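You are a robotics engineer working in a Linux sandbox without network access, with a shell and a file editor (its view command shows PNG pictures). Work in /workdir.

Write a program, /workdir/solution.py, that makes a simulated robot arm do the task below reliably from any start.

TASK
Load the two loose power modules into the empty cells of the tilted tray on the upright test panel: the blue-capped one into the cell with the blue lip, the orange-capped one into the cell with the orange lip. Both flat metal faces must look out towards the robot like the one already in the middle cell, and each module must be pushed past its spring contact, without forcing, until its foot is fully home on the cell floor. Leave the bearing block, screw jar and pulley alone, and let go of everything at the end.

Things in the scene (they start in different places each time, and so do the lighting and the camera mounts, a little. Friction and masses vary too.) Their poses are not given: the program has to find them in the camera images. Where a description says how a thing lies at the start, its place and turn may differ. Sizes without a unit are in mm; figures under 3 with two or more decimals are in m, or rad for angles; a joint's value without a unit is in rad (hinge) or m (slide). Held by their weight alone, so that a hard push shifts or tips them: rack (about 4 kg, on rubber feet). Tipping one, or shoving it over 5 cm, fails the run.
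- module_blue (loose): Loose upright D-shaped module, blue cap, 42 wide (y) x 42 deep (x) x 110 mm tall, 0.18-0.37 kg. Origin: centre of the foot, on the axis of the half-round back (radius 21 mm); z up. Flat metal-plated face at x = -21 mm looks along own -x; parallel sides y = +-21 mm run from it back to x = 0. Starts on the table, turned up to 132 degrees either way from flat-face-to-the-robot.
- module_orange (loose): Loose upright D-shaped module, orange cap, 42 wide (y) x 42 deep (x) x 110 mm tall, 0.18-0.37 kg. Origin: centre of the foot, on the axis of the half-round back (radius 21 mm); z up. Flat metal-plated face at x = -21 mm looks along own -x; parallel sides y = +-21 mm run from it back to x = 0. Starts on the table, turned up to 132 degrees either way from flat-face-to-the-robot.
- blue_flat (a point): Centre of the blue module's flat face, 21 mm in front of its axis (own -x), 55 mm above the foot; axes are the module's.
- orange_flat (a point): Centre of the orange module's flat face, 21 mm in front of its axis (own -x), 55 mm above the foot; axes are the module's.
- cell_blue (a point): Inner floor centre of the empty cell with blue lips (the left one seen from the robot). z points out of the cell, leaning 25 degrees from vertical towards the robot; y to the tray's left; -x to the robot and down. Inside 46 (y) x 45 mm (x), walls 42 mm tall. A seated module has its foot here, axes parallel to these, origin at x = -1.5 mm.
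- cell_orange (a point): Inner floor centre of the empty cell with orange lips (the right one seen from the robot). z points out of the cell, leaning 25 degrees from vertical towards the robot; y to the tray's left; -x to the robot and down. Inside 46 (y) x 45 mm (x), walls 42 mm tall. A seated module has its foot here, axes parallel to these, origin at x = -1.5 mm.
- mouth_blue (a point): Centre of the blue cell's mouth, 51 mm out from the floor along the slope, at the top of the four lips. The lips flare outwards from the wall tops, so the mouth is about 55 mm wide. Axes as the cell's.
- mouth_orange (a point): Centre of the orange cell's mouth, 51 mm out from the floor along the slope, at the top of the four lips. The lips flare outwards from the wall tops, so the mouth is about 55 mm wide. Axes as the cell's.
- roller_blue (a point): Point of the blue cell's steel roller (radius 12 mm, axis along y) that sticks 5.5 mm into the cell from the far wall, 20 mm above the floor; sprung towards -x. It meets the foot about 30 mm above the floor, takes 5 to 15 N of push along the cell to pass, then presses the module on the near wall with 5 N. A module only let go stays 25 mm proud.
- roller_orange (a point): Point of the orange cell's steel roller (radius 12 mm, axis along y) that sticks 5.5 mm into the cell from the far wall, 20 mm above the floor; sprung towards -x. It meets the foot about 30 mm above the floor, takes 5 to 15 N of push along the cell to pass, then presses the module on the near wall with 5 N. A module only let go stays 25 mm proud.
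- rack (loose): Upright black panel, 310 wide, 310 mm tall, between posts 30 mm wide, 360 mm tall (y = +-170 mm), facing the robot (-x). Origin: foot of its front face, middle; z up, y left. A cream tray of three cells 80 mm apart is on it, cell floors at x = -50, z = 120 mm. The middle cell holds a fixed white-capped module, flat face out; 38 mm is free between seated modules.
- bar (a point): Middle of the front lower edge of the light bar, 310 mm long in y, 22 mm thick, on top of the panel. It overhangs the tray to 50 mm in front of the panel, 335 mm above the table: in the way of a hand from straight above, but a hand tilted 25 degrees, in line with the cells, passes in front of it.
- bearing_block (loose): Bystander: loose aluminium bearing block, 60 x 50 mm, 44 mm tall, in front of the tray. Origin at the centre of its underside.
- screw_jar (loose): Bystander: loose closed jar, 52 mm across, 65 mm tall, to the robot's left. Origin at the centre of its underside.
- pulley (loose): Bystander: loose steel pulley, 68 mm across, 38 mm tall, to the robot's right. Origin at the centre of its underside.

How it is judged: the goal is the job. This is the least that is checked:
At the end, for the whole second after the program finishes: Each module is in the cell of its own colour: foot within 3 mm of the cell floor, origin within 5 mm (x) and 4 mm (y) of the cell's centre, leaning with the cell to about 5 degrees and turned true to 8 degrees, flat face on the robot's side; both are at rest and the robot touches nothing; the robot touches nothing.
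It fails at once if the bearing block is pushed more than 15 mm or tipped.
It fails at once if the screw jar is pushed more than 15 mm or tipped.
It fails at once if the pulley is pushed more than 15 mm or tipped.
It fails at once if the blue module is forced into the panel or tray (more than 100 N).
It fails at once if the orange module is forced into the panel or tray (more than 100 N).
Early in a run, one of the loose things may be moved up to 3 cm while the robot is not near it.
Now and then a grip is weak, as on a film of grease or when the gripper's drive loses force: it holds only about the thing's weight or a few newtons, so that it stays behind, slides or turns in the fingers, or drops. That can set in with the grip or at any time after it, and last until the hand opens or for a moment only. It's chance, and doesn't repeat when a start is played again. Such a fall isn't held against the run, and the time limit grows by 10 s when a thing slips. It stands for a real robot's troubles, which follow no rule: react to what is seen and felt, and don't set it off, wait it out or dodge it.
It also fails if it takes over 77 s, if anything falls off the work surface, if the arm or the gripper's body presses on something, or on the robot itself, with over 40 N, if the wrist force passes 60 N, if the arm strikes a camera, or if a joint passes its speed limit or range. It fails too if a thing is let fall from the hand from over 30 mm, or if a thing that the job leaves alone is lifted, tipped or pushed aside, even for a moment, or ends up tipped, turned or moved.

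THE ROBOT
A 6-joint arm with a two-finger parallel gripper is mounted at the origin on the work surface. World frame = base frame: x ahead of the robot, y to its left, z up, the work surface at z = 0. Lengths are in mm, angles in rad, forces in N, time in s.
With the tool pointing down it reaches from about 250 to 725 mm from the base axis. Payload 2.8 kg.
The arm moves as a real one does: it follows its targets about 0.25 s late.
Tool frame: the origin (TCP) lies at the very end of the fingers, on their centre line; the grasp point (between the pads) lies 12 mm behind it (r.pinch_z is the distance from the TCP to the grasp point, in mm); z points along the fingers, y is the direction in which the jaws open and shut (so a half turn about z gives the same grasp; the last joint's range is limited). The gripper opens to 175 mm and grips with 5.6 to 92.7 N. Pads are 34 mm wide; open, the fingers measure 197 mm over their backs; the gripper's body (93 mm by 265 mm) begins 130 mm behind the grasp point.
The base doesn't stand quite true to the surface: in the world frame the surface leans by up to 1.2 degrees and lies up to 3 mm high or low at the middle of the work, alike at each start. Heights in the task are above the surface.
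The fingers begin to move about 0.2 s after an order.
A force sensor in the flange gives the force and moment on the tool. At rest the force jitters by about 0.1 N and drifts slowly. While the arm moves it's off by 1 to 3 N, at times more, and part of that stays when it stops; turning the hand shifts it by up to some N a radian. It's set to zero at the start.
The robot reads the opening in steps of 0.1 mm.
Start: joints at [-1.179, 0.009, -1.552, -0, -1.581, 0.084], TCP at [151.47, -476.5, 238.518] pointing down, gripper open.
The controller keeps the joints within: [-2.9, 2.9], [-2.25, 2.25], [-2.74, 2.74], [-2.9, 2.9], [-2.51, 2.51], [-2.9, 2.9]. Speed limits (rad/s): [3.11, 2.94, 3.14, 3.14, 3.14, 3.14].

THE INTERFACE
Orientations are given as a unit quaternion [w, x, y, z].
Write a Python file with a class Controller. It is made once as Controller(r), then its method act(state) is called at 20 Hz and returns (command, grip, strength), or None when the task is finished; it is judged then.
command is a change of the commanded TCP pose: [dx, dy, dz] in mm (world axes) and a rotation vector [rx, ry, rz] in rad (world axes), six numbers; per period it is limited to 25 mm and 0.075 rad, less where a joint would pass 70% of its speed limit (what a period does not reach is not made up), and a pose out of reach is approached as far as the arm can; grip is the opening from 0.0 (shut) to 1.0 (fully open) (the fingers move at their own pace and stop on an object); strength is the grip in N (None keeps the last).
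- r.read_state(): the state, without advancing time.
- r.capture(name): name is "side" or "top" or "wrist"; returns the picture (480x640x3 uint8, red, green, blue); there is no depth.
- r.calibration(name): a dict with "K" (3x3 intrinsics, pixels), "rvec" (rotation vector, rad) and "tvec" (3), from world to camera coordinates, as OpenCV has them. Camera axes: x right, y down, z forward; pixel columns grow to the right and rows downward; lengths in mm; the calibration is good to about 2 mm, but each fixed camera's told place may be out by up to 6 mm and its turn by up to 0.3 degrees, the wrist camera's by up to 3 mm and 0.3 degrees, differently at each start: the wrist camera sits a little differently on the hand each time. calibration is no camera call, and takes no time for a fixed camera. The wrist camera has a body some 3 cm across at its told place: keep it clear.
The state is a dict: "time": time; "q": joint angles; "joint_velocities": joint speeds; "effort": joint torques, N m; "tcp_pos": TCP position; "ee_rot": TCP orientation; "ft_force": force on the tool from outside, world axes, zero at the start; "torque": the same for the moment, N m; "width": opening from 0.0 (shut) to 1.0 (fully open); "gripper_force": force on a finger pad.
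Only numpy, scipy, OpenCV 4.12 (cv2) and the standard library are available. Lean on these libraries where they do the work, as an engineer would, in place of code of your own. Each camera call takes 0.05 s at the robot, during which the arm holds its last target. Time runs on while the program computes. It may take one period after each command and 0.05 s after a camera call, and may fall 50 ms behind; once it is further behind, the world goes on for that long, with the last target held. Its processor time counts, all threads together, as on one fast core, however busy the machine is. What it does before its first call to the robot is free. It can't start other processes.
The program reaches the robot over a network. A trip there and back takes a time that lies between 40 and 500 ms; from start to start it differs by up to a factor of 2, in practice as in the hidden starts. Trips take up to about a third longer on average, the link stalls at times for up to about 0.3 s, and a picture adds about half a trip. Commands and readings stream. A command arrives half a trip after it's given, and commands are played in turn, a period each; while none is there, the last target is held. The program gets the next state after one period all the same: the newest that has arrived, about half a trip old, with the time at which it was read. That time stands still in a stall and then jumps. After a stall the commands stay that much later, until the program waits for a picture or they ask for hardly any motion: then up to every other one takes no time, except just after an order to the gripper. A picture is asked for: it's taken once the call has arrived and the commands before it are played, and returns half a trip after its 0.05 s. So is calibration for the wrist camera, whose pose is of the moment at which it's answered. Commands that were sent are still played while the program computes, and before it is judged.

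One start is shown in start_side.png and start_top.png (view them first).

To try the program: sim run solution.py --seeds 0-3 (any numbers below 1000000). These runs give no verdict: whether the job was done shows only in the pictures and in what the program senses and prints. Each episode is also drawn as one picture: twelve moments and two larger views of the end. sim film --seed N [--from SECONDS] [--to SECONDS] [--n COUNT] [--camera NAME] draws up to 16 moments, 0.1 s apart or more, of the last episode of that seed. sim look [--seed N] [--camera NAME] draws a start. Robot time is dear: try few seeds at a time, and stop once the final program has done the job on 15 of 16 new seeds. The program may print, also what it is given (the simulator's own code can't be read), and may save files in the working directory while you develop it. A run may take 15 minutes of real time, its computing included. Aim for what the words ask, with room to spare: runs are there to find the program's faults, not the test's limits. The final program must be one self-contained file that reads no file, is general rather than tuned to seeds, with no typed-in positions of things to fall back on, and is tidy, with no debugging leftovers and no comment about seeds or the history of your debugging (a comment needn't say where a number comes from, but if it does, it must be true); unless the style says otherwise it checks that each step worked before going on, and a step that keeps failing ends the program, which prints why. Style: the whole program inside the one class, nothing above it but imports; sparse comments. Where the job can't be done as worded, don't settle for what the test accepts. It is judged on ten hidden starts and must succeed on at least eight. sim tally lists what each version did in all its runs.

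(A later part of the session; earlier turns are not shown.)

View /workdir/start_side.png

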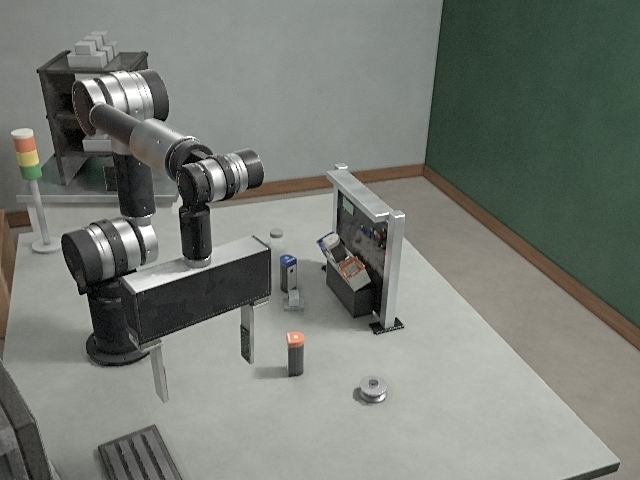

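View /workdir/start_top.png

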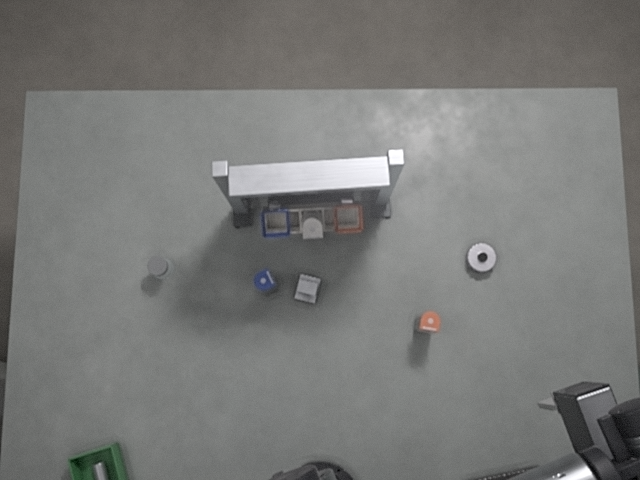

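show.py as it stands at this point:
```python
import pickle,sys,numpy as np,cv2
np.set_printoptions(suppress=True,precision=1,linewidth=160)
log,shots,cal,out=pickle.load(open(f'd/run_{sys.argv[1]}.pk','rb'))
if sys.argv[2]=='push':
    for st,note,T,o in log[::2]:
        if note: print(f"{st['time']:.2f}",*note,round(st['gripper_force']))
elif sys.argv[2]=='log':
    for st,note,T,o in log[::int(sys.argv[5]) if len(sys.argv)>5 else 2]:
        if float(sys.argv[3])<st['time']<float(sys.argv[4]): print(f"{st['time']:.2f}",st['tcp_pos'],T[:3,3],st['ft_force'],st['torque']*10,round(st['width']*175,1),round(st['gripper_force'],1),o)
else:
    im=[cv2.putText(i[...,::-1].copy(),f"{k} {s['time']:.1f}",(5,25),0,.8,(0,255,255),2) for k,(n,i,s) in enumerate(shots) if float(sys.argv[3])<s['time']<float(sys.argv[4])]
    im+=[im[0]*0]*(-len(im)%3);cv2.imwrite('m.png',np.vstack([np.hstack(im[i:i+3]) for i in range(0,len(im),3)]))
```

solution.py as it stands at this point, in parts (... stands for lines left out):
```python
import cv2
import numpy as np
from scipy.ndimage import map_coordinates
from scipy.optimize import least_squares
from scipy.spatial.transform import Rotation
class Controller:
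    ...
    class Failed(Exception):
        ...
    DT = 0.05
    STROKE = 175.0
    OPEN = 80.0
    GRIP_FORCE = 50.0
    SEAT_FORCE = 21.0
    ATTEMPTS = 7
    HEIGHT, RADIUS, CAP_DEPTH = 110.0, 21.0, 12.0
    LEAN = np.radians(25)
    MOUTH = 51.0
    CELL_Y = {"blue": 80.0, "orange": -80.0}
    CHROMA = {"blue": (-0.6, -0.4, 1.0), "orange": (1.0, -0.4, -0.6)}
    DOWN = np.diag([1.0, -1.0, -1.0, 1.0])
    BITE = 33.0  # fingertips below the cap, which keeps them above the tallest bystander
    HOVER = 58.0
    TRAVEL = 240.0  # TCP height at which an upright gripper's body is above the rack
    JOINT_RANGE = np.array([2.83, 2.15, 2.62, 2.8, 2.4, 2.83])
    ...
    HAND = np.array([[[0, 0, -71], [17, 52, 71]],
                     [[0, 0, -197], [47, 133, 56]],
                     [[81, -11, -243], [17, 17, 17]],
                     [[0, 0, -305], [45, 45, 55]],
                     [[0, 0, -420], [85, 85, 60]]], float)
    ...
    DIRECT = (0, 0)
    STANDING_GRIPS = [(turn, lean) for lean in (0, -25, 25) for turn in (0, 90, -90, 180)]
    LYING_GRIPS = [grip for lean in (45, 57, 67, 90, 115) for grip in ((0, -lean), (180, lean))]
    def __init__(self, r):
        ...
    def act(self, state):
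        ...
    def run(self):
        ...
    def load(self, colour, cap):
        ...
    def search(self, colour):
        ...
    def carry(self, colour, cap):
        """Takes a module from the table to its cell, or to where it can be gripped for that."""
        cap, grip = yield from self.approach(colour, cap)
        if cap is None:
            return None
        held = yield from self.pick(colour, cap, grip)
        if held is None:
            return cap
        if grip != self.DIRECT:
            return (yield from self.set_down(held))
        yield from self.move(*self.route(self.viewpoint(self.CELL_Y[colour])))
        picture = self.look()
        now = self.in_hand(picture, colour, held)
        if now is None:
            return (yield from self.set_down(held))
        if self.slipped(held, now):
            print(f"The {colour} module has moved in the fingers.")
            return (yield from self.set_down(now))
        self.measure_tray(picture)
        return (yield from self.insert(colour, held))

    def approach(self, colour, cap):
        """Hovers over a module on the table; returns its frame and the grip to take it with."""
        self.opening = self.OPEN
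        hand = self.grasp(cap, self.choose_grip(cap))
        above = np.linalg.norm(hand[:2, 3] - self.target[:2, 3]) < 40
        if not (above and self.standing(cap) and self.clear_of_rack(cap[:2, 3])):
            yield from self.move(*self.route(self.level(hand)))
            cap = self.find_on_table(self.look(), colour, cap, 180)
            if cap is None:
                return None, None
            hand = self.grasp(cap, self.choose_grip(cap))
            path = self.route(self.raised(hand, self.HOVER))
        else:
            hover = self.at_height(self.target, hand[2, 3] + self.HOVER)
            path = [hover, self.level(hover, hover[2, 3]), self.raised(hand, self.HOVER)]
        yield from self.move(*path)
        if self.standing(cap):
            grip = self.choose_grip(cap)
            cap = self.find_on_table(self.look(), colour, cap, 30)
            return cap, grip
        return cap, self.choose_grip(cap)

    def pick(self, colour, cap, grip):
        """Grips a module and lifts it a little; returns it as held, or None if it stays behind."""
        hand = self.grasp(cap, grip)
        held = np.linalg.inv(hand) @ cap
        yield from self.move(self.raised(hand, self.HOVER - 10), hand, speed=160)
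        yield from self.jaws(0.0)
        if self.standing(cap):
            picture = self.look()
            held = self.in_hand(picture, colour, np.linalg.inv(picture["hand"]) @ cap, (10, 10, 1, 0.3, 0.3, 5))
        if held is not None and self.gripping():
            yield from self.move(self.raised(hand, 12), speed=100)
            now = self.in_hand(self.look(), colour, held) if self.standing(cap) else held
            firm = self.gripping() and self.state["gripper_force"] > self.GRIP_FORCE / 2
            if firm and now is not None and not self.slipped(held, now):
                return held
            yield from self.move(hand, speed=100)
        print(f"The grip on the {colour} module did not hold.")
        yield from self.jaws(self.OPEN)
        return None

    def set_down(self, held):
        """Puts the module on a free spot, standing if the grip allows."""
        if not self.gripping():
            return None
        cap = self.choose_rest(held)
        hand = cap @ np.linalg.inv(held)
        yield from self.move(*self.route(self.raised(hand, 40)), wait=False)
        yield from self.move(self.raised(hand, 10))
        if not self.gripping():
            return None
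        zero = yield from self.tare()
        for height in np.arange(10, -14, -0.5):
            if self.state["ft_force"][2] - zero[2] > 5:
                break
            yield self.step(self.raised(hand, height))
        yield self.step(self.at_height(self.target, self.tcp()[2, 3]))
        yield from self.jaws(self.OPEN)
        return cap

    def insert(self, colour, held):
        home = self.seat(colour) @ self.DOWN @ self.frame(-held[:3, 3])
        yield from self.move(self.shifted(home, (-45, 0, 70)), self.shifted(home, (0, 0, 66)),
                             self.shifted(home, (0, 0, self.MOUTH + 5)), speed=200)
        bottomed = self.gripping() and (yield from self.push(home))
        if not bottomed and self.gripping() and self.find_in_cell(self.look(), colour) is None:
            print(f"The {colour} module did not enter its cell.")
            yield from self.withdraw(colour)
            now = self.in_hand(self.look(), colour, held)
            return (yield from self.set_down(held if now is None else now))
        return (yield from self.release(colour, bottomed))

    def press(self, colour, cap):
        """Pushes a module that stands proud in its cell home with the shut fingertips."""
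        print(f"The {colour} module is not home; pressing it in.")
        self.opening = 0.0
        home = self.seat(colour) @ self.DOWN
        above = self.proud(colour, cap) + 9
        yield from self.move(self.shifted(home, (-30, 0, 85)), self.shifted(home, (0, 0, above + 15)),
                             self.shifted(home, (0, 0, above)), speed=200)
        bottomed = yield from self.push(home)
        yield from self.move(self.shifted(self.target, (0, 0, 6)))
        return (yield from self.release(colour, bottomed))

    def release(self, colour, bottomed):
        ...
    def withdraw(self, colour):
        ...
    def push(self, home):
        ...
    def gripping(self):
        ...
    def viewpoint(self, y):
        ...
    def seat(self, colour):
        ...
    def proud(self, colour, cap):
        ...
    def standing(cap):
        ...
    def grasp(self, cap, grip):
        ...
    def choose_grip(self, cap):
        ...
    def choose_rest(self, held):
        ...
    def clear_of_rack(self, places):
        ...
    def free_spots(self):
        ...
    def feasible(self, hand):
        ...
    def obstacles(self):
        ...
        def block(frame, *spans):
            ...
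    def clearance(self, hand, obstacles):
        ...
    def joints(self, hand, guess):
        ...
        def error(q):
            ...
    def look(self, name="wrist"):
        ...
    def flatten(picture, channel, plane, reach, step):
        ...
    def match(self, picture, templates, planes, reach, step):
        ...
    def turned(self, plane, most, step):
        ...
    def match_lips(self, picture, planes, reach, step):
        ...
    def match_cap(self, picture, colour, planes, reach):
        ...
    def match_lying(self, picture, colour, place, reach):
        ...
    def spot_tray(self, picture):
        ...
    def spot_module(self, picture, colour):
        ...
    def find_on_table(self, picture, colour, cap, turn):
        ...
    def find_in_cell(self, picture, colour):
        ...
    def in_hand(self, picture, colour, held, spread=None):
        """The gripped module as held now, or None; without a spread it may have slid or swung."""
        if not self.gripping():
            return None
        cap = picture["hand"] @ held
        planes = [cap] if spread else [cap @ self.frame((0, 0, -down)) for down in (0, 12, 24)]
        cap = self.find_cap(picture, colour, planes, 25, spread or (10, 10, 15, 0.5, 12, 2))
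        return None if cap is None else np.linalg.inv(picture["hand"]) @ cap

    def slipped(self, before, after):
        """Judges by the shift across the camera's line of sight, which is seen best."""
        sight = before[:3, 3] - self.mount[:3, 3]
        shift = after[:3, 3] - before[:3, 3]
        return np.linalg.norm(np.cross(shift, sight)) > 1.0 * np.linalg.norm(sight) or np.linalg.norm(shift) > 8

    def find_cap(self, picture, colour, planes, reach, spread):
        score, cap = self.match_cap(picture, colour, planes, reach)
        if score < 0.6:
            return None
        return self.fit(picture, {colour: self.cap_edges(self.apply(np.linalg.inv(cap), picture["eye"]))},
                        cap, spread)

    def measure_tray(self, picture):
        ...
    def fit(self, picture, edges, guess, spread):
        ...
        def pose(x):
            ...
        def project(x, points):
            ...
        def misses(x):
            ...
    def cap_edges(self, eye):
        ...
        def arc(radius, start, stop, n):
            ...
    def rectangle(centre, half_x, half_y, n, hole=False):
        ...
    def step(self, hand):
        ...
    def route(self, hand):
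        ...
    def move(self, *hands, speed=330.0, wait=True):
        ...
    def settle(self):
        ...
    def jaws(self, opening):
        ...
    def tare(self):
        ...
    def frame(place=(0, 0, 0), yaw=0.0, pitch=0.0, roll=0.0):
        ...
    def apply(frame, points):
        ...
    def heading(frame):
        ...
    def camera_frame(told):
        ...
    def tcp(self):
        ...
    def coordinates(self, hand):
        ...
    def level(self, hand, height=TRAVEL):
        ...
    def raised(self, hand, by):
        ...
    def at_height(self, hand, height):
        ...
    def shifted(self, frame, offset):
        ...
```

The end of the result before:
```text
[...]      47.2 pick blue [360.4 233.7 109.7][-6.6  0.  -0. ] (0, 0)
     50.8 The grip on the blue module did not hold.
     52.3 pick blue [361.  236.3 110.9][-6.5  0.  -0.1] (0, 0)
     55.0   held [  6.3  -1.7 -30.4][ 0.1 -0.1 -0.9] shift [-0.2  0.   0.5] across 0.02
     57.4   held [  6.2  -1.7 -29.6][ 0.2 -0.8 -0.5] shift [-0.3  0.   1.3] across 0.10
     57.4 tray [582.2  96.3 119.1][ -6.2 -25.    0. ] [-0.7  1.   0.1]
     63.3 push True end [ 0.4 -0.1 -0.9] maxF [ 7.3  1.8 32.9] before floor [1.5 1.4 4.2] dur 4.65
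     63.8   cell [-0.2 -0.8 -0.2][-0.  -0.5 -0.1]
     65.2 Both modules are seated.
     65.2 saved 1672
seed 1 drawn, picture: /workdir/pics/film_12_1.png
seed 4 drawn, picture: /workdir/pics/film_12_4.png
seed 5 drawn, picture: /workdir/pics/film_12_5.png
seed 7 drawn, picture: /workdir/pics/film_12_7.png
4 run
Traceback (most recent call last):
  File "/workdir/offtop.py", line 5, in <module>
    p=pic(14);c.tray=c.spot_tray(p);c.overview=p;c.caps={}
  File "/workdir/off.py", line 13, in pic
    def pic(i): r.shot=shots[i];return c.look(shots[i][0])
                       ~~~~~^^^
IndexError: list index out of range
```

```bash
cd /workdir; python3 show.py 1672 log 48.3 51.2 2;python3 show.py 1899 log 10 20 3; python3 - <<'E'
import pickle,cv2,numpy as np
a=pickle.load(open('d/run_1672.pk','rb'))[1];b=pickle.load(open('d/run_1899.pk','rb'))[1]
im=[x for x in a if 48<x[2]['time']<53][:3]+[x for x in b if 10<x[2]['time']<21][:3]
im=[cv2.putText(i[...,::-1].copy(),f"{s['time']:.1f}",(5,25),0,.8,(0,255,255),2) for n,i,s in im];im+=[im[0]*0]*(6-len(im))
cv2.imwrite('m.png',np.vstack([np.hstack(im[:3]),np.hstack(im[3:])]))
E
```

View /workdir/m.png

View /workdir/pics/film_12_7.png

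```text
48.35 [353.5 234.3  79.1] [353.5 234.5  76.7] [-2.2  1.4 -0.5] [0.3 0.2 0.3] 80.0 0.0 80.0
48.44 [353.6 234.4  78.3] [353.5 234.5  76.7] [-2.6  1.3 -0. ] [0.3 0.5 0.3] 80.0 0.0 0.0
48.55 [353.6 234.5  77.7] [353.5 234.5  76.7] [-2.4  1.2  0. ] [0.3 0.6 0.2] 80.0 0.0 0.0
48.65 [353.6 234.5  77.4] [353.5 234.5  76.7] [-2.   1.3  0. ] [0.4 0.6 0.4] 80.0 0.0 0.0
48.75 [353.6 234.4  77.2] [353.5 234.5  76.7] [-2.   1.4  0.3] [0.3 0.4 0.3] 75.9 0.0 0.0
48.85 [353.5 234.4  77.1] [353.5 234.5  76.7] [-2.2  1.3  0.3] [0.3 0.5 0.3] 54.6 0.0 0.0
48.95 [353.7 234.4  77.1] [353.5 234.5  76.7] [-2.4  0.9  0.9] [0.1 0.9 0.3] 41.8 49.7 0.0
49.05 [353.7 234.4  77.1] [353.5 234.5  76.7] [-2.3  0.9  1.2] [-0.2  0.7  0.4] 41.8 49.7 0.0
49.28 [353.7 234.4  77. ] [353.5 234.5  79.1] [-2.2  1.4 -0.1] [0.8 0.2 0.3] 41.9 22.7 0.0
49.38 [353.7 234.4  77. ] [353.5 234.5  83.9] [-2.1  1.5 -0.1] [0.8 0.3 0.4] 41.9 22.7 0.0
49.48 [353.7 234.4  77. ] [353.5 234.5  87.9] [-2.2  1.6 -0.4] [0.8 0.3 0.3] 41.9 22.7 0.0
49.59 [352.8 233.7  77.4] [353.5 234.5  88.7] [-2.8  1.5 -2.3] [0.5 0.  0.4] 41.9 22.7 0.0
49.69 [352.3 233.3  80.6] [353.5 234.5  88.7] [-2.4  1.1 -2.8] [-0.8  0.5  0.2] 41.9 22.7 0.0
49.79 [353.1 233.9  84.6] [353.5 234.5  88.7] [-1.8  0.6 -2. ] [-0.5  0.5  0.2] 41.9 22.7 0.0
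49.88 [353.5 234.2  86.8] [353.5 234.5  88.7] [-2.2  0.8 -2. ] [-0.4  0.6  0.2] 41.9 22.7 0.0
49.98 [353.5 234.2  87.9] [353.5 234.5  87.9] [-2.3  0.8 -2.2] [-0.4  0.6  0.4] 41.9 22.7 0.0
50.21 [353.5 234.2  88.7] [353.5 234.5  83.9] [-2.3  0.6 -2.2] [-0.7  0.7  0.3] 41.9 22.7 0.0
50.31 [353.5 234.2  88.7] [353.5 234.5  79.1] [-2.7  0.7 -1.8] [-0.5  0.9  0.3] 41.9 22.7 0.0
50.41 [353.5 234.3  88.7] [353.5 234.5  76.7] [-3.4  0.3 -1.4] [-1.5  2.1  0.1] 41.9 22.7 0.0
50.51 [354.6 235.1  87.5] [353.5 234.5  76.7] [-2.6  0.6  2.9] [-4.3  1.6  0.2] 41.9 22.7 0.0
50.61 [354.5 235.   83.5] [353.5 234.5  76.7] [-2.6  1.6  2.1] [-0.9  0.5  0.4] 41.9 22.7 0.0
50.71 [354.2 234.8  80.3] [353.5 234.5  76.7] [-2.4  3.   2.2] [4.1 0.1 0.3] 41.9 22.7 0.0
50.81 [354.  234.7  78.7] [353.5 234.5  76.7] [-2.5  2.3  2.3] [ 3.4 -0.1  0.3] 41.9 22.7 80.0
50.91 [353.9 234.5  78. ] [353.5 234.5  76.7] [-2.4  2.1  2.5] [ 3.5 -0.1  0.3] 41.9 22.7 80.0
51.01 [353.8 234.5  77.6] [353.5 234.5  76.7] [-2.3  2.3  1.8] [ 3.5 -0.2  0.3] 41.9 22.7 80.0
51.11 [353.5 234.3  77.2] [353.5 234.5  76.7] [-2.4  1.6  0.1] [0.5 0.5 0.5] 48.9 0.0 80.0
10.04 [ 460.5 -267.7   77.3] [ 461.7 -268.5   88.4] [ 2.2 -0.4 -3.5] [ 0.  -1.4 -0.2] 41.8 50.0 0.0
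10.19 [ 460.9 -267.8   82.8] [ 461.7 -268.5   88.4] [ 2.9 -0.4 -3.2] [-0.5 -2.  -0.2] 41.8 50.0 0.0
10.33 [ 461.7 -268.2   86.7] [ 461.7 -268.5   88.4] [ 2.7 -0.6 -3.1] [-0.5 -1.7 -0.2] 41.8 50.0 0.0
10.62 [ 461.7 -268.2   88.3] [ 461.7 -268.5  107.8] [ 2.8 -0.  -4. ] [-0.3 -1.4 -0.1] 41.8 50.0 0.0
10.78 [ 461.3 -268.    90.9] [ 461.7 -268.5  153.2] [ 3.3 -0.3 -4.9] [-0.2 -1.6 -0.2] 41.8 50.0 0.0
10.93 [ 461.1 -267.9  107.9] [ 461.7 -268.5  201.8] [ 1.7 -0.3 -5.6] [-0.3 -1.5 -0.2] 41.8 50.0 0.0
11.08 [ 462.4 -268.6  143.9] [ 462.3 -261.2  240. ] [ 3.8  0.7 -3.6] [-0.6 -1.5 -0.2] 41.8 50.0 0.0
11.23 [ 463.5 -269.   188.4] [ 465.2 -227.4  240. ] [ 3.2 -1.6 -3.3] [-1.3 -1.3 -0.2] 41.8 50.0 0.0
11.38 [ 464.9 -260.4  222.2] [ 468.1 -193.7  240. ] [ 2.6 -1.4 -1.6] [-2.7 -1.3 -0.3] 41.8 50.0 0.0
11.53 [ 467.4 -235.8  236.7] [ 471.  -159.9  240. ] [ 2.3 -1.8 -1.5] [-1.1 -1.7 -0.5] 41.8 50.0 0.0
11.68 [ 470.1 -204.5  241.5] [ 473.8 -126.1  240. ] [ 2.3 -1.9 -1.8] [-0.5 -0.9 -0.4] 41.8 50.0 0.0
11.83 [ 472.9 -171.4  242.9] [476.7 -92.3 240. ] [ 1.1 -1.4 -2. ] [-0.3 -0.6 -0.5] 41.8 50.0 0.0
11.97 [ 475.6 -139.6  243.3] [479.6 -58.5 240. ] [ 1.2 -0.1 -3.6] [-0.1 -0.3 -0.3] 41.8 50.0 0.0
12.13 [ 478.7 -103.9  243.5] [482.5 -24.7 240. ] [ 2.2  0.6 -1.8] [-0.2  0.  -0.2] 41.8 50.0 0.0
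12.28 [481.6 -70.1 243.5] [485.3   9.1 240. ] [ 0.7  0.  -4.1] [-0.6  0.6  0. ] 41.8 50.0 0.0
12.43 [484.4 -36.3 243.5] [488.2  42.9 240. ] [-0.5 -1.1 -3.5] [-0.8 -0.2  0.1] 41.8 50.0 0.0
12.58 [486.   -2.5 243.5] [491.1  76.7 240. ] [-1.3 -1.8 -3.3] [-0.9  1.4  0.3] 41.8 50.0 0.0
12.73 [488.6  31.2 243.8] [493.1 100.3 240. ] [-1.4 -1.1 -4.1] [-1.3  1.2  0.7] 41.8 50.0 0.0
12.88 [491.   64.7 243.7] [493.1 100.3 240. ] [-0.1 -1.9 -3.7] [-0.6 -1.4  1. ] 41.8 50.0 0.0
13.03 [493.4  88.5 241.3] [493.1 100.3 240. ] [-1.4 -1.3 -3.7] [0.3 0.6 1.3] 41.8 50.0 0.0
13.18 [492.5  96.4 241.4] [493.1 100.3 240. ] [-2.3 -2.4 -4.7] [-0.9  5.5  1.2] 41.8 50.0 0.0
13.33 [491.8  98.3 242.6] [493.1 100.3 240.4] [-3.  -1.5 -4.3] [-1.3  9.7  0.9] 41.8 50.0 0.0
13.48 [490.7  99.6 243.3] [493.1 100.3 240.4] [-4.3 -2.6 -4.8] [-1.3 13.2  0.8] 41.8 50.0 0.0
13.63 [491.1 100.7 243.8] [493.1 100.3 240.4] [-4.5 -2.6 -5.2] [-1.3 14.6  0.7] 41.8 50.0 0.0
13.78 [492.5 100.4 242.3] [493.1 100.3 240.4] [-3.7 -2.5 -5. ] [-1.  14.9  0.9] 41.8 50.0 0.0
13.93 [492.9 100.  240.7] [493.1 100.3 240.4] [-3.3 -2.6 -4.7] [-0.8 15.   0.7] 41.8 50.0 0.0
14.21 [493.1 100.1 240.6] [493.1 100.3 240. ] [-3.7 -2.4 -4.4] [-1.  14.8  0.9] 41.8 50.0 0.0
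14.37 [493.4 100.8 241. ] [493.1 100.3 240. ] [-3.9 -2.8 -5.5] [-0.9 14.9  1. ] 41.8 50.0 0.0
14.52 [492.6 101.7 242. ] [493.1 100.3 240. ] [-4.8 -1.8 -4.7] [-1.  14.2  1.1] 41.8 50.0 0.0
14.67 [493.  100.8 242.2] [490.6 101.1 240. ] [-3.9 -2.4 -4.2] [-1.3 11.1  1.1] 41.8 50.0 0.0
14.82 [493.5 100.2 241.8] [443.9 115.4 240. ] [-2.9 -3.3 -3.5] [-1.2  6.6  1.2] 41.8 50.0 0.0
14.97 [486.5 102.3 238.2] [397.2 129.6 240. ] [ 2.9 -3.3 -3.8] [-2.7 -2.2  0.9] 41.8 50.0 0.0
15.12 [455.8 111.3 238. ] [350.4 143.9 240. ] [-0.2 -2.8 -3.8] [-2.4 -0.4  1.2] 41.8 50.0 0.0
15.26 [415.9 124.9 240.6] [317.2 154.1 240. ] [-3.  -2.5 -3.7] [-1.5  0.1  0.8] 41.8 50.0 0.0
15.42 [368.2 140.7 242.2] [317.2 154.1 235.1] [-2.8 -2.5 -4. ] [-0.9  3.1  1. ] 41.8 50.0 0.0
15.57 [337.1 151.1 242.4] [317.2 154.1 186.2] [-2.1 -0.8 -4.5] [0.8 1.6 1.1] 41.8 50.0 0.0
15.72 [323.  152.5 239.6] [317.2 154.1 140.6] [-2.7 -2.3 -2.3] [-1.6  4.   0.9] 41.8 50.0 0.0
15.87 [318.8 155.  220.1] [317.2 154.1 121. ] [-2.5 -4.7 -1.1] [-1.2  5.7  1.2] 41.8 50.0 0.0
16.02 [318.  155.3 181.4] [317.2 154.1 106. ] [-2.8 -2.5 -3.9] [-1.4  5.9  1.2] 41.8 50.0 0.0
16.16 [317.1 154.5 147.9] [317.2 154.1  91. ] [-2.5 -3.6 -6.3] [-1.6  6.5  1. ] 41.8 50.0 0.0
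16.32 [317.7 154.7 125.9] [317.2 154.1  91. ] [-2.3 -3.  -3.5] [-1.4  6.2  1.2] 41.8 50.0 0.0
16.46 [317.9 154.6 108.6] [317.2 154.1  91. ] [-0.9 -2.2 -4.5] [-1.3  5.9  0.9] 41.8 50.0 0.0
16.62 [317.2 154.   96.7] [317.2 154.1  91. ] [-2.5 -2.3 -4.7] [-1.2  6.3  1. ] 41.8 50.0 0.0
16.77 [317.4 154.2  93.5] [317.2 154.1  91. ] [-3.  -2.9 -3. ] [-1.5  6.1  1.1] 41.8 50.0 0.0
16.92 [317.4 154.2  92.2] [317.2 154.1  91. ] [-2.9 -2.9 -3.3] [-1.3  6.3  1.2] 41.8 50.0 0.0
17.07 [317.4 154.1  91.7] [317.2 154.1  90.5] [-2.8 -2.7 -3.2] [-1.5  6.4  1.4] 41.8 50.0 0.0
17.22 [317.3 154.   91.5] [317.2 154.1  89. ] [-2.7 -2.6 -3.3] [-1.3  6.2  1.4] 41.8 50.0 0.0
17.36 [317.3 154.   90.9] [317.2 154.1  87.5] [-2.8 -2.5 -3. ] [-1.4  6.2  1.1] 41.8 50.0 0.0
17.52 [317.2 154.   89.6] [317.2 154.1  86. ] [-2.4 -2.7 -3.6] [-1.4  6.2  1. ] 41.8 50.0 0.0
17.67 [317.2 154.   88.2] [317.2 154.1  84.5] [-2.9 -2.6 -3.9] [-1.5  6.2  1.1] 41.8 50.0 0.0
17.82 [317.2 154.   86.7] [317.2 154.1  83. ] [-2.8 -2.6 -4. ] [-1.6  6.1  1.3] 41.8 50.0 0.0
17.96 [317.2 154.   85.3] [317.2 154.1  81.5] [-2.6 -2.6 -4.3] [-1.4  6.   0.9] 41.8 50.0 0.0
18.12 [317.2 154.   83.8] [317.2 154.1  80. ] [-2.4 -2.8 -3.7] [-1.7  5.9  1. ] 41.8 50.0 0.0
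18.27 [317.2 154.   82.3] [317.2 154.1  78.5] [-2.8 -2.6 -3.8] [-1.6  5.9  1.2] 41.8 50.0 0.0
18.42 [317.2 154.   80.8] [317.2 154.1  77. ] [-2.5 -2.5 -3.2] [-1.3  6.   1.1] 41.8 50.0 0.0
18.57 [317.2 154.   79.3] [317.2 154.1  75.5] [-2.1 -2.4 -3.6] [-1.3  6.1  1. ] 41.8 50.0 0.0
18.71 [317.2 154.   77.9] [317.2 154.1  74. ] [-2.6 -2.3 -2.6] [-1.1  6.3  1. ] 41.8 50.0 0.0
18.87 [317.8 154.2  77.2] [317.2 154.1  77.7] [-4.6 -2.7  5.9] [-3.1  8.   0.7] 41.7 50.0 80.0
19.02 [317.8 154.2  76.7] [317.2 154.1  77.7] [-4.1 -2.2  4.8] [-1.3  7.6  1. ] 41.7 50.0 80.0
19.17 [317.8 154.2  76.7] [317.2 154.1  77.7] [-2.6 -2.5  0.1] [-1.1  4.7  1.2] 55.5 0.0 80.0
19.32 [317.3 153.8  76.6] [317.2 154.1  77.7] [-2.5 -2.8 -0.1] [-1.4  4.5  1.2] 78.5 0.0 80.0
19.47 [316.8 153.3  76.6] [317.2 154.1  95.8] [-2.3 -2.3 -0.3] [-1.5  4.6  1. ] 79.9 0.0 80.0
19.62 [316.6 153.   79. ] [317.2 154.1 135. ] [-2.2 -1.4 -1.7] [-1.3  4.7  1. ] 80.0 0.0 80.0
19.77 [317.1 152.8  95.6] [317.2 154.1 135. ] [-1.8 -1.3 -2.9] [-1.8  4.6  0.9] 80.0 0.0 80.0
19.92 [317.7 156.3 122. ] [312.2 154.5 135. ] [-2.2 -2.8  0.6] [-1.4  4.7  1.1] 80.0 0.0 80.0
```

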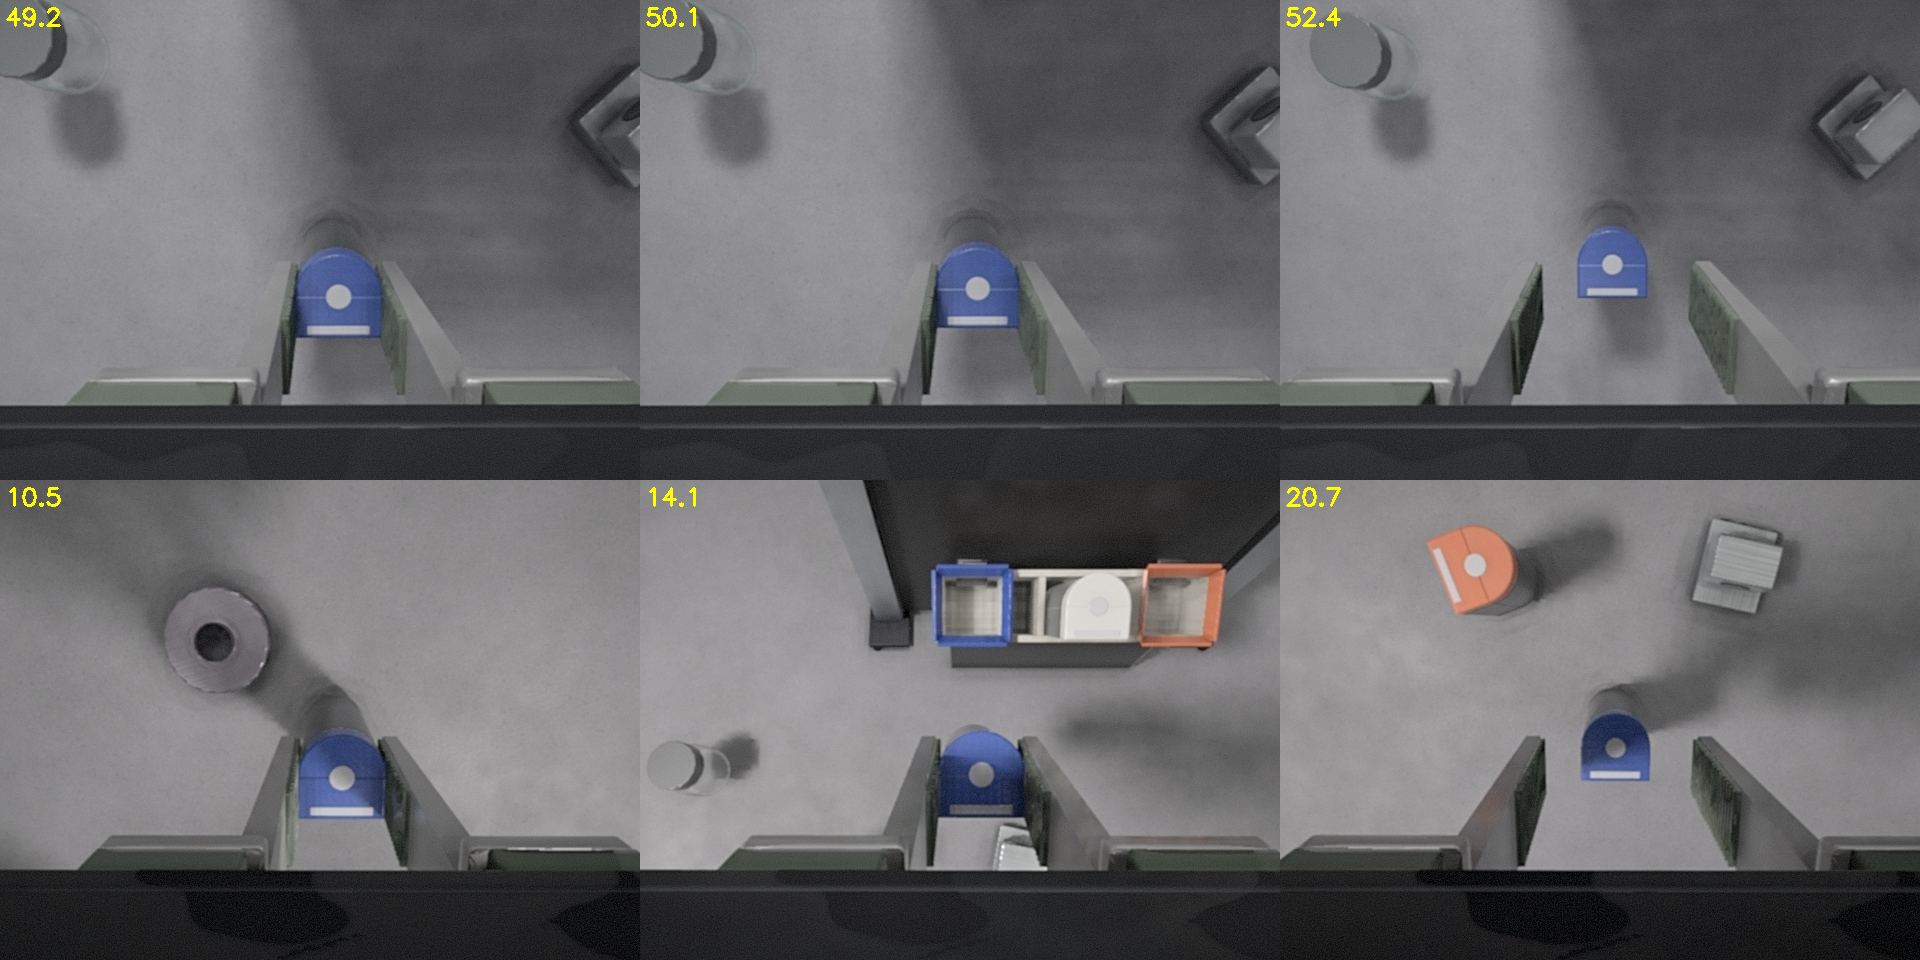

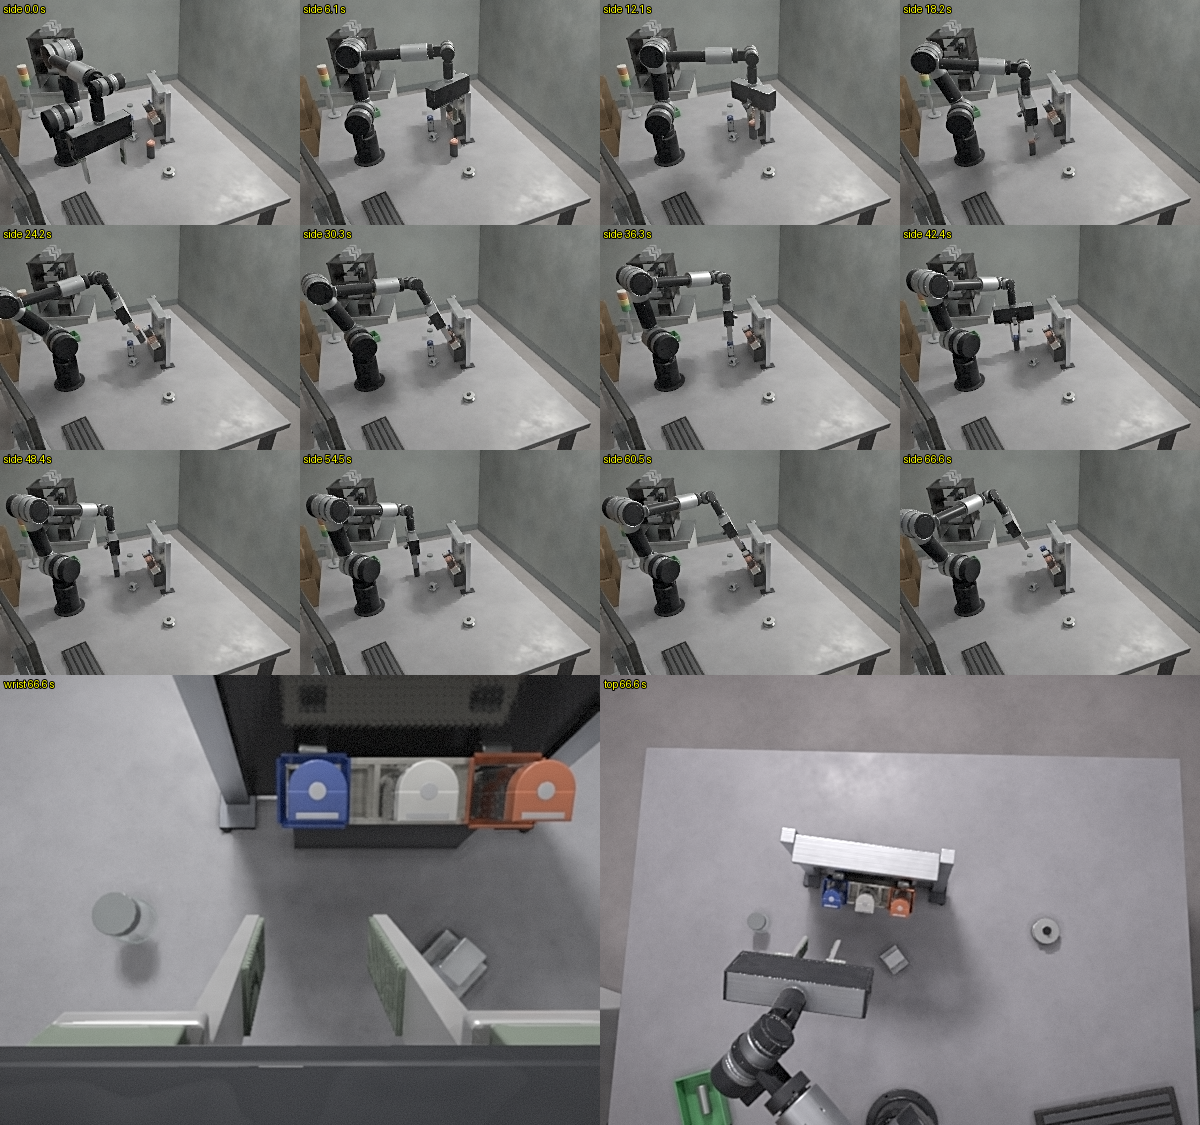

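```bash
cd /workdir; python3 - <<'E'
s=open('solution.py').read()
a=s.index("        if grip != self.DIRECT:");b=s.index("    def approach(")
s=s[:a]+'''        if grip != self.DIRECT:
            return (yield from self.set_down(colour, held))
        yield from self.move(*self.route(self.viewpoint(self.CELL_Y[colour])))
        picture = self.look()
        if not self.holds(picture, colour, held):
            return (yield from self.give_up_grip(colour, held))
        self.measure_tray(picture)
        return (yield from self.insert(colour, held))

'''+s[b:]
a=s.index("            now = self.in_hand(self.look(), colour, held) if self.standing");b=s.index("    def press(")
s=s[:a]+'''            firm = self.gripping() and self.state["gripper_force"] > self.GRIP_FORCE / 2
            if firm and (not self.standing(cap) or self.holds(self.look(), colour, held)):
                return held
            yield from self.lower(12)
        print(f"The grip on the {colour} module did not hold.")
        yield from self.jaws(self.OPEN)
        return None

    def give_up_grip(self, colour, held):
        print(f"The {colour} module has moved in the fingers.")
        now = self.in_hand(self.look(), colour, held)
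        return (yield from self.set_down(colour, held if now is None else now))

    def set_down(self, colour, held):
        """Puts the module on a free spot, standing if the grip allows."""
        if not self.gripping():
            return None
        cap = self.choose_rest(held)
        hand = cap @ np.linalg.inv(held)
        yield from self.move(*self.route(self.raised(hand, self.BITE)))
        now = self.in_hand(self.look(), colour, held) if held[2, 2] < -0.8 else None
        if now is not None:
            if self.slipped(held, now):
                hand = cap @ np.linalg.inv(now)
            yield from self.move(self.raised(hand, 8))
        if not self.gripping():
            return None
        yield from self.lower(self.target[2, 3] - hand[2, 3] + 14)
        yield from self.jaws(self.OPEN)
        return cap

    def lower(self, most):
        """Goes down until the table takes the load."""
        zero, start = (yield from self.tare()), self.target
        for down in np.arange(0, most, 0.65):
            if self.state["ft_force"][2] - zero[2] > 5:
                yield self.step(self.at_height(self.target, self.tcp()[2, 3]))
                return
            yield self.step(self.raised(start, -down))

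    def insert(self, colour, held):
        home = self.seat(colour) @ self.DOWN @ self.frame(-held[:3, 3])
        yield from self.move(self.shifted(home, (-45, 0, 70)), self.shifted(home, (0, 0, 66)),
                             self.shifted(home, (0, 0, self.MOUTH + 5)), speed=200)
        bottomed = self.holds(self.look(), colour, held) and (yield from self.push(home))
        if not bottomed and self.gripping() and self.find_in_cell(self.look(), colour) is None:
            yield from self.withdraw(colour)
            return (yield from self.give_up_grip(colour, held))
        return (yield from self.release(colour, bottomed))

'''+s[b:]
a=s.index("    def slipped(");b=s.index("    def find_cap(")
s=s[:a]+'''    def holds(self, picture, colour, held):
        now = self.in_hand(picture, colour, held)
        return now is not None and not self.slipped(held, now)

    def slipped(self, before, after):
        """A shift across the camera's line of sight is seen far better than one along it, or a swing."""
        sight = before[:3, 3] - self.mount[:3, 3]
        shift = after[:3, 3] - before[:3, 3]
        return (np.linalg.norm(np.cross(shift, sight)) > 0.5 * np.linalg.norm(sight)
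                or np.linalg.norm(shift) > 6 or before[:3, 2] @ after[:3, 2] < np.cos(np.radians(7)))

'''+s[b:]
s=s.replace("for down in (0, 12, 24)]","for down in range(-48, 25, 12)]").replace("left < -7","left < -9")
open('solution.py','w').write(s)
E
cat > inject.py <<'E'


class Controller(Controller):
    done=set()
    def measure_tray(s,p):
        super().measure_tray(p)
    def move(s,*h,**k):
        yield from super().move(*h,**k)
        if 'drop' in MODE and 'drop' not in s.done and s.gripping() and len(h)==5 and abs(h[-1][2,2])<.95:
            s.done.add('drop'); print('INJECT drop'); yield from s.jaws(60.); yield from s.jaws(0.)
    def push(s,home):
        if 'proud' in MODE and 'proud' not in s.done and (len(s.seated)==1):
            s.done.add('proud'); print('INJECT proud'); yield from s.move(s.shifted(home,(0,0,34)),speed=15); return False
        if 'lip' in MODE and 'lip' not in s.done:
            s.done.add('lip'); print('INJECT lip'); yield from s.move(s.shifted(s.target,(0,10,0))); home=s.shifted(home,(0,10,0))
        return (yield from super().push(home))
E
(cat solution.py devtail.py; echo "MODE=['drop','proud']"; cat inject.py) > dev.py; sim run dev.py --seeds 3,6;(cat solution.py devtail.py; echo "MODE=['lip']"; cat inject.py) > dev.py; sim run dev.py --seeds 8
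```

```text
seed 3: ran (82.12 s, 1.52 s of it while the program computed)
  peaks (forces smoothed over 0.04 s; joint_speed as a share of its limit): {'wrist_N': 29.47, 'joint_speed': 0.64}
  printed:
      2.8 tray [654.2 -11.8 121.2][  1.8 -25.    0. ] [-3.5  5.7  3. ]
      6.2 pick orange [ 463.7 -179.7  112.1][ 5.1  0.1 -0. ] (0, 0)
      9.0   held [  6.5  -1.  -31.1][ 0.4 -0.  -0.5] shift [-0.1  0.   0.2] across 0.00
     11.2 INJECT drop
     12.3 The orange module has moved in the fingers.
     12.3 The orange module is lost; looking for it.
     15.4 spot [ 382.6 -159.    21. ]('lying', -164)
     20.3 pick orange [ 386.3 -155.9   21. ]('lying', -165) (0, -67)
     22.8 rest [ 431.3 -282.7  110. ][1.8 0.  0. ]
     35.0 The orange module is lost; looking for it.
     37.3 spot [ 433.3 -294.2  110. ][-180.    0.    0.]
     41.2 pick orange [ 434.6 -290.3  112.1][-179.4    0.2   -0. ] (0, 0)
     43.9   held [  6.7  -0.7 -32.1][ 0.3 -1.  -0. ] shift [-0.1  0.   0.4] across 0.03
     48.3   held [  7.1  -0.8 -32.9][0.3 0.4 0. ] shift [ 0.3 -0.2 -0.4] across 0.19
     48.3 tray [654.6 -12.9 120.5][  1.7 -25.    0. ] [ 0.  -1.1 -0.8]
     49.7   held [  7.   -0.9 -32.6][ 0.2 -0.3  0.1] shift [ 0.2 -0.2 -0.1] across 0.21
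     54.4 push True end [-0.2 -0.3 -1.7] maxF [ 7.9  3.  29.1] before floor [5.2 0.8 4.1] dur 4.65
     54.9   cell [-0.6  0.2 -0.1][-0.1 -0.8  0. ]
     60.3 pick blue [395.9 176.  106.9][-81.1   0.2   0. ] (0, 0)
     64.2 The grip on the blue module did not hold.
     65.7 pick blue [397.8 176.  107.5][-81.3   0.2  -0. ] (0, 0)
     68.6   held [  7.2  -0.9 -33. ][ 0.4 -0.5 -0.2] shift [ 0.1 -0.  -0. ] across 0.06
     71.7   held [  7.4  -0.9 -33.2][ 0.3  0.6 -0.2] shift [ 0.2 -0.1 -0.2] across 0.17
     71.7 tray [654.  -11.8 120.5][  1.7 -25.    0. ] [-0.5  1.1  0.2]
     73.2   held [  7.3  -0.9 -33. ][ 0.4  0.4 -0.2] shift [ 0.2 -0.1  0. ] across 0.17
     73.2 INJECT proud
     75.2   cell [ 0.1  0.1 34.8][-0.4 -0.3 -0.6]
     75.8   cell None
     76.0 saved 5937
     77.1 The blue module is lost; looking for it.
     80.3 Stopped: the blue module is not to be seen on the table
     80.3 saved 5937
seed 6: ran (19.15 s, 0.96 s of it while the program computed)
  peaks (forces smoothed over 0.04 s; joint_speed as a share of its limit): {'wrist_N': 4.94, 'joint_speed': 0.33}
  printed:
      3.2 tray [630.9 -10.  122.2][ -3. -25.   0.] [0.4 1.7 2.2]
      6.8 pick blue [ 435.3 -201.8  112.2][-42.7   0.1  -0. ] (0, 0)
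      9.4   held [  6.3   0.1 -32.2][ 0.2  0.9 -0. ] shift [-0.1  0.  -0. ] across 0.08
     12.4 INJECT drop
     13.4 The blue module has moved in the fingers.
     13.4 The blue module is lost; looking for it.
     17.3 Stopped: the blue module is not to be seen on the table
     17.3 saved 18388
seed 3 drawn, picture: /workdir/pics/film_14_3.png
seed 6 drawn, picture: /workdir/pics/film_14_6.png
2 run
seed 8: ran (57.38 s, 0.52 s of it while the program computed)
  peaks (forces smoothed over 0.04 s; joint_speed as a share of its limit): {'wrist_N': 34.34, 'joint_speed': 0.55}
  printed:
      3.4 tray [652.7 113.1 119.2][  6.3 -25.    0. ] [-4.   4.6  1. ]
      7.4 pick blue [ 442.2 -225.8  109.1][-43.1   0.1  -0. ] (0, 0)
     10.0   held [  7.7  -1.7 -35.2][ 0.6  2.3 -0.4] shift [ 0.5 -0.1 -1.8] across 0.10
     13.3   held [  7.8  -1.8 -35.5][ 0.4  1.7 -0.3] shift [ 0.6 -0.2 -2. ] across 0.11
     13.3 tray [651.6 113.3 119.9][  6.3 -25.    0. ] [-0.8  0.3  1.1]
     14.7   held [  7.8  -1.8 -35.4][ 0.6  1.5 -0.2] shift [ 0.6 -0.1 -1.9] across 0.09
     14.7 INJECT lip
     17.0 push False end [ 0.9  0.7 46.2] maxF [ 5.3  1.7 31.8] before floor [0.4 0.7 0.8] dur 1.4500000000000002
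     17.0   cell None
     18.3 The blue module has moved in the fingers.
     18.3 rest [321.2 113.  110. ][6.3 0.  0. ]
     20.9   held [  7.7  -1.7 -35.4][ 0.6  1.3 -0.4] shift [-0.2  0.1  0.4] across 0.09
     24.4 pick blue [319.7 112.9 108.8][6.4 0.1 0. ] (0, 0)
     27.3   held [  7.1  -1.7 -32.9][ 0.9  0.3 -0.2] shift [ 0.1 -0.  -0.2] across 0.01
     29.9   held [  7.3  -1.7 -33.3][ 0.8  0.5 -0.1] shift [ 0.3 -0.1 -0.6] across 0.09
     29.9 tray [651.6 113.2 119.8][  6.3 -25.   -0. ] [-0.  -0.1 -0.2]
     31.2   held [  7.3  -1.7 -33.2][ 0.8  0.4 -0. ] shift [ 0.3 -0.1 -0.5] across 0.07
     36.4 push True end [ 0.  -0.  -3.8] maxF [ 8.3  3.8 29.8] before floor [3.5 3.8 3.4] dur 5.050000000000001
     36.8   cell [-1.  -0.2 -3.5][-0.1  0.2  0.3]
     42.0 pick orange [420.6 195.7 108.2][-61.7  -0.   -0. ] (0, 0)
     44.7   held [  6.7  -1.7 -32. ][ 0.7  0.6 -0.5] shift [ 0.1 -0.  -0.3] across 0.05
     47.6   held [  6.9  -1.7 -32.8][ 0.6  0.8 -0.3] shift [ 0.2 -0.1 -1. ] across 0.14
     47.6 tray [652.7 112.4 120.2][  6.3 -25.    0. ] [ 1.1 -0.9  0. ]
     49.0   held [  6.7  -1.7 -32.3][ 0.7  0.1 -0.3] shift [ 0.1 -0.1 -0.5] across 0.12
     54.1 push True end [-0.7  0.4 -3.5] maxF [ 5.7  5.8 33.9] before floor [3.3 5.8 4.1] dur 4.95
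     54.6   cell [-0.5  0.3 -2.1][-0.2  0.1  0.2]
     56.0 Both modules are seated.
     56.0 saved 31832
seed 8 drawn, picture: /workdir/pics/film_15_8.png
1 run
```

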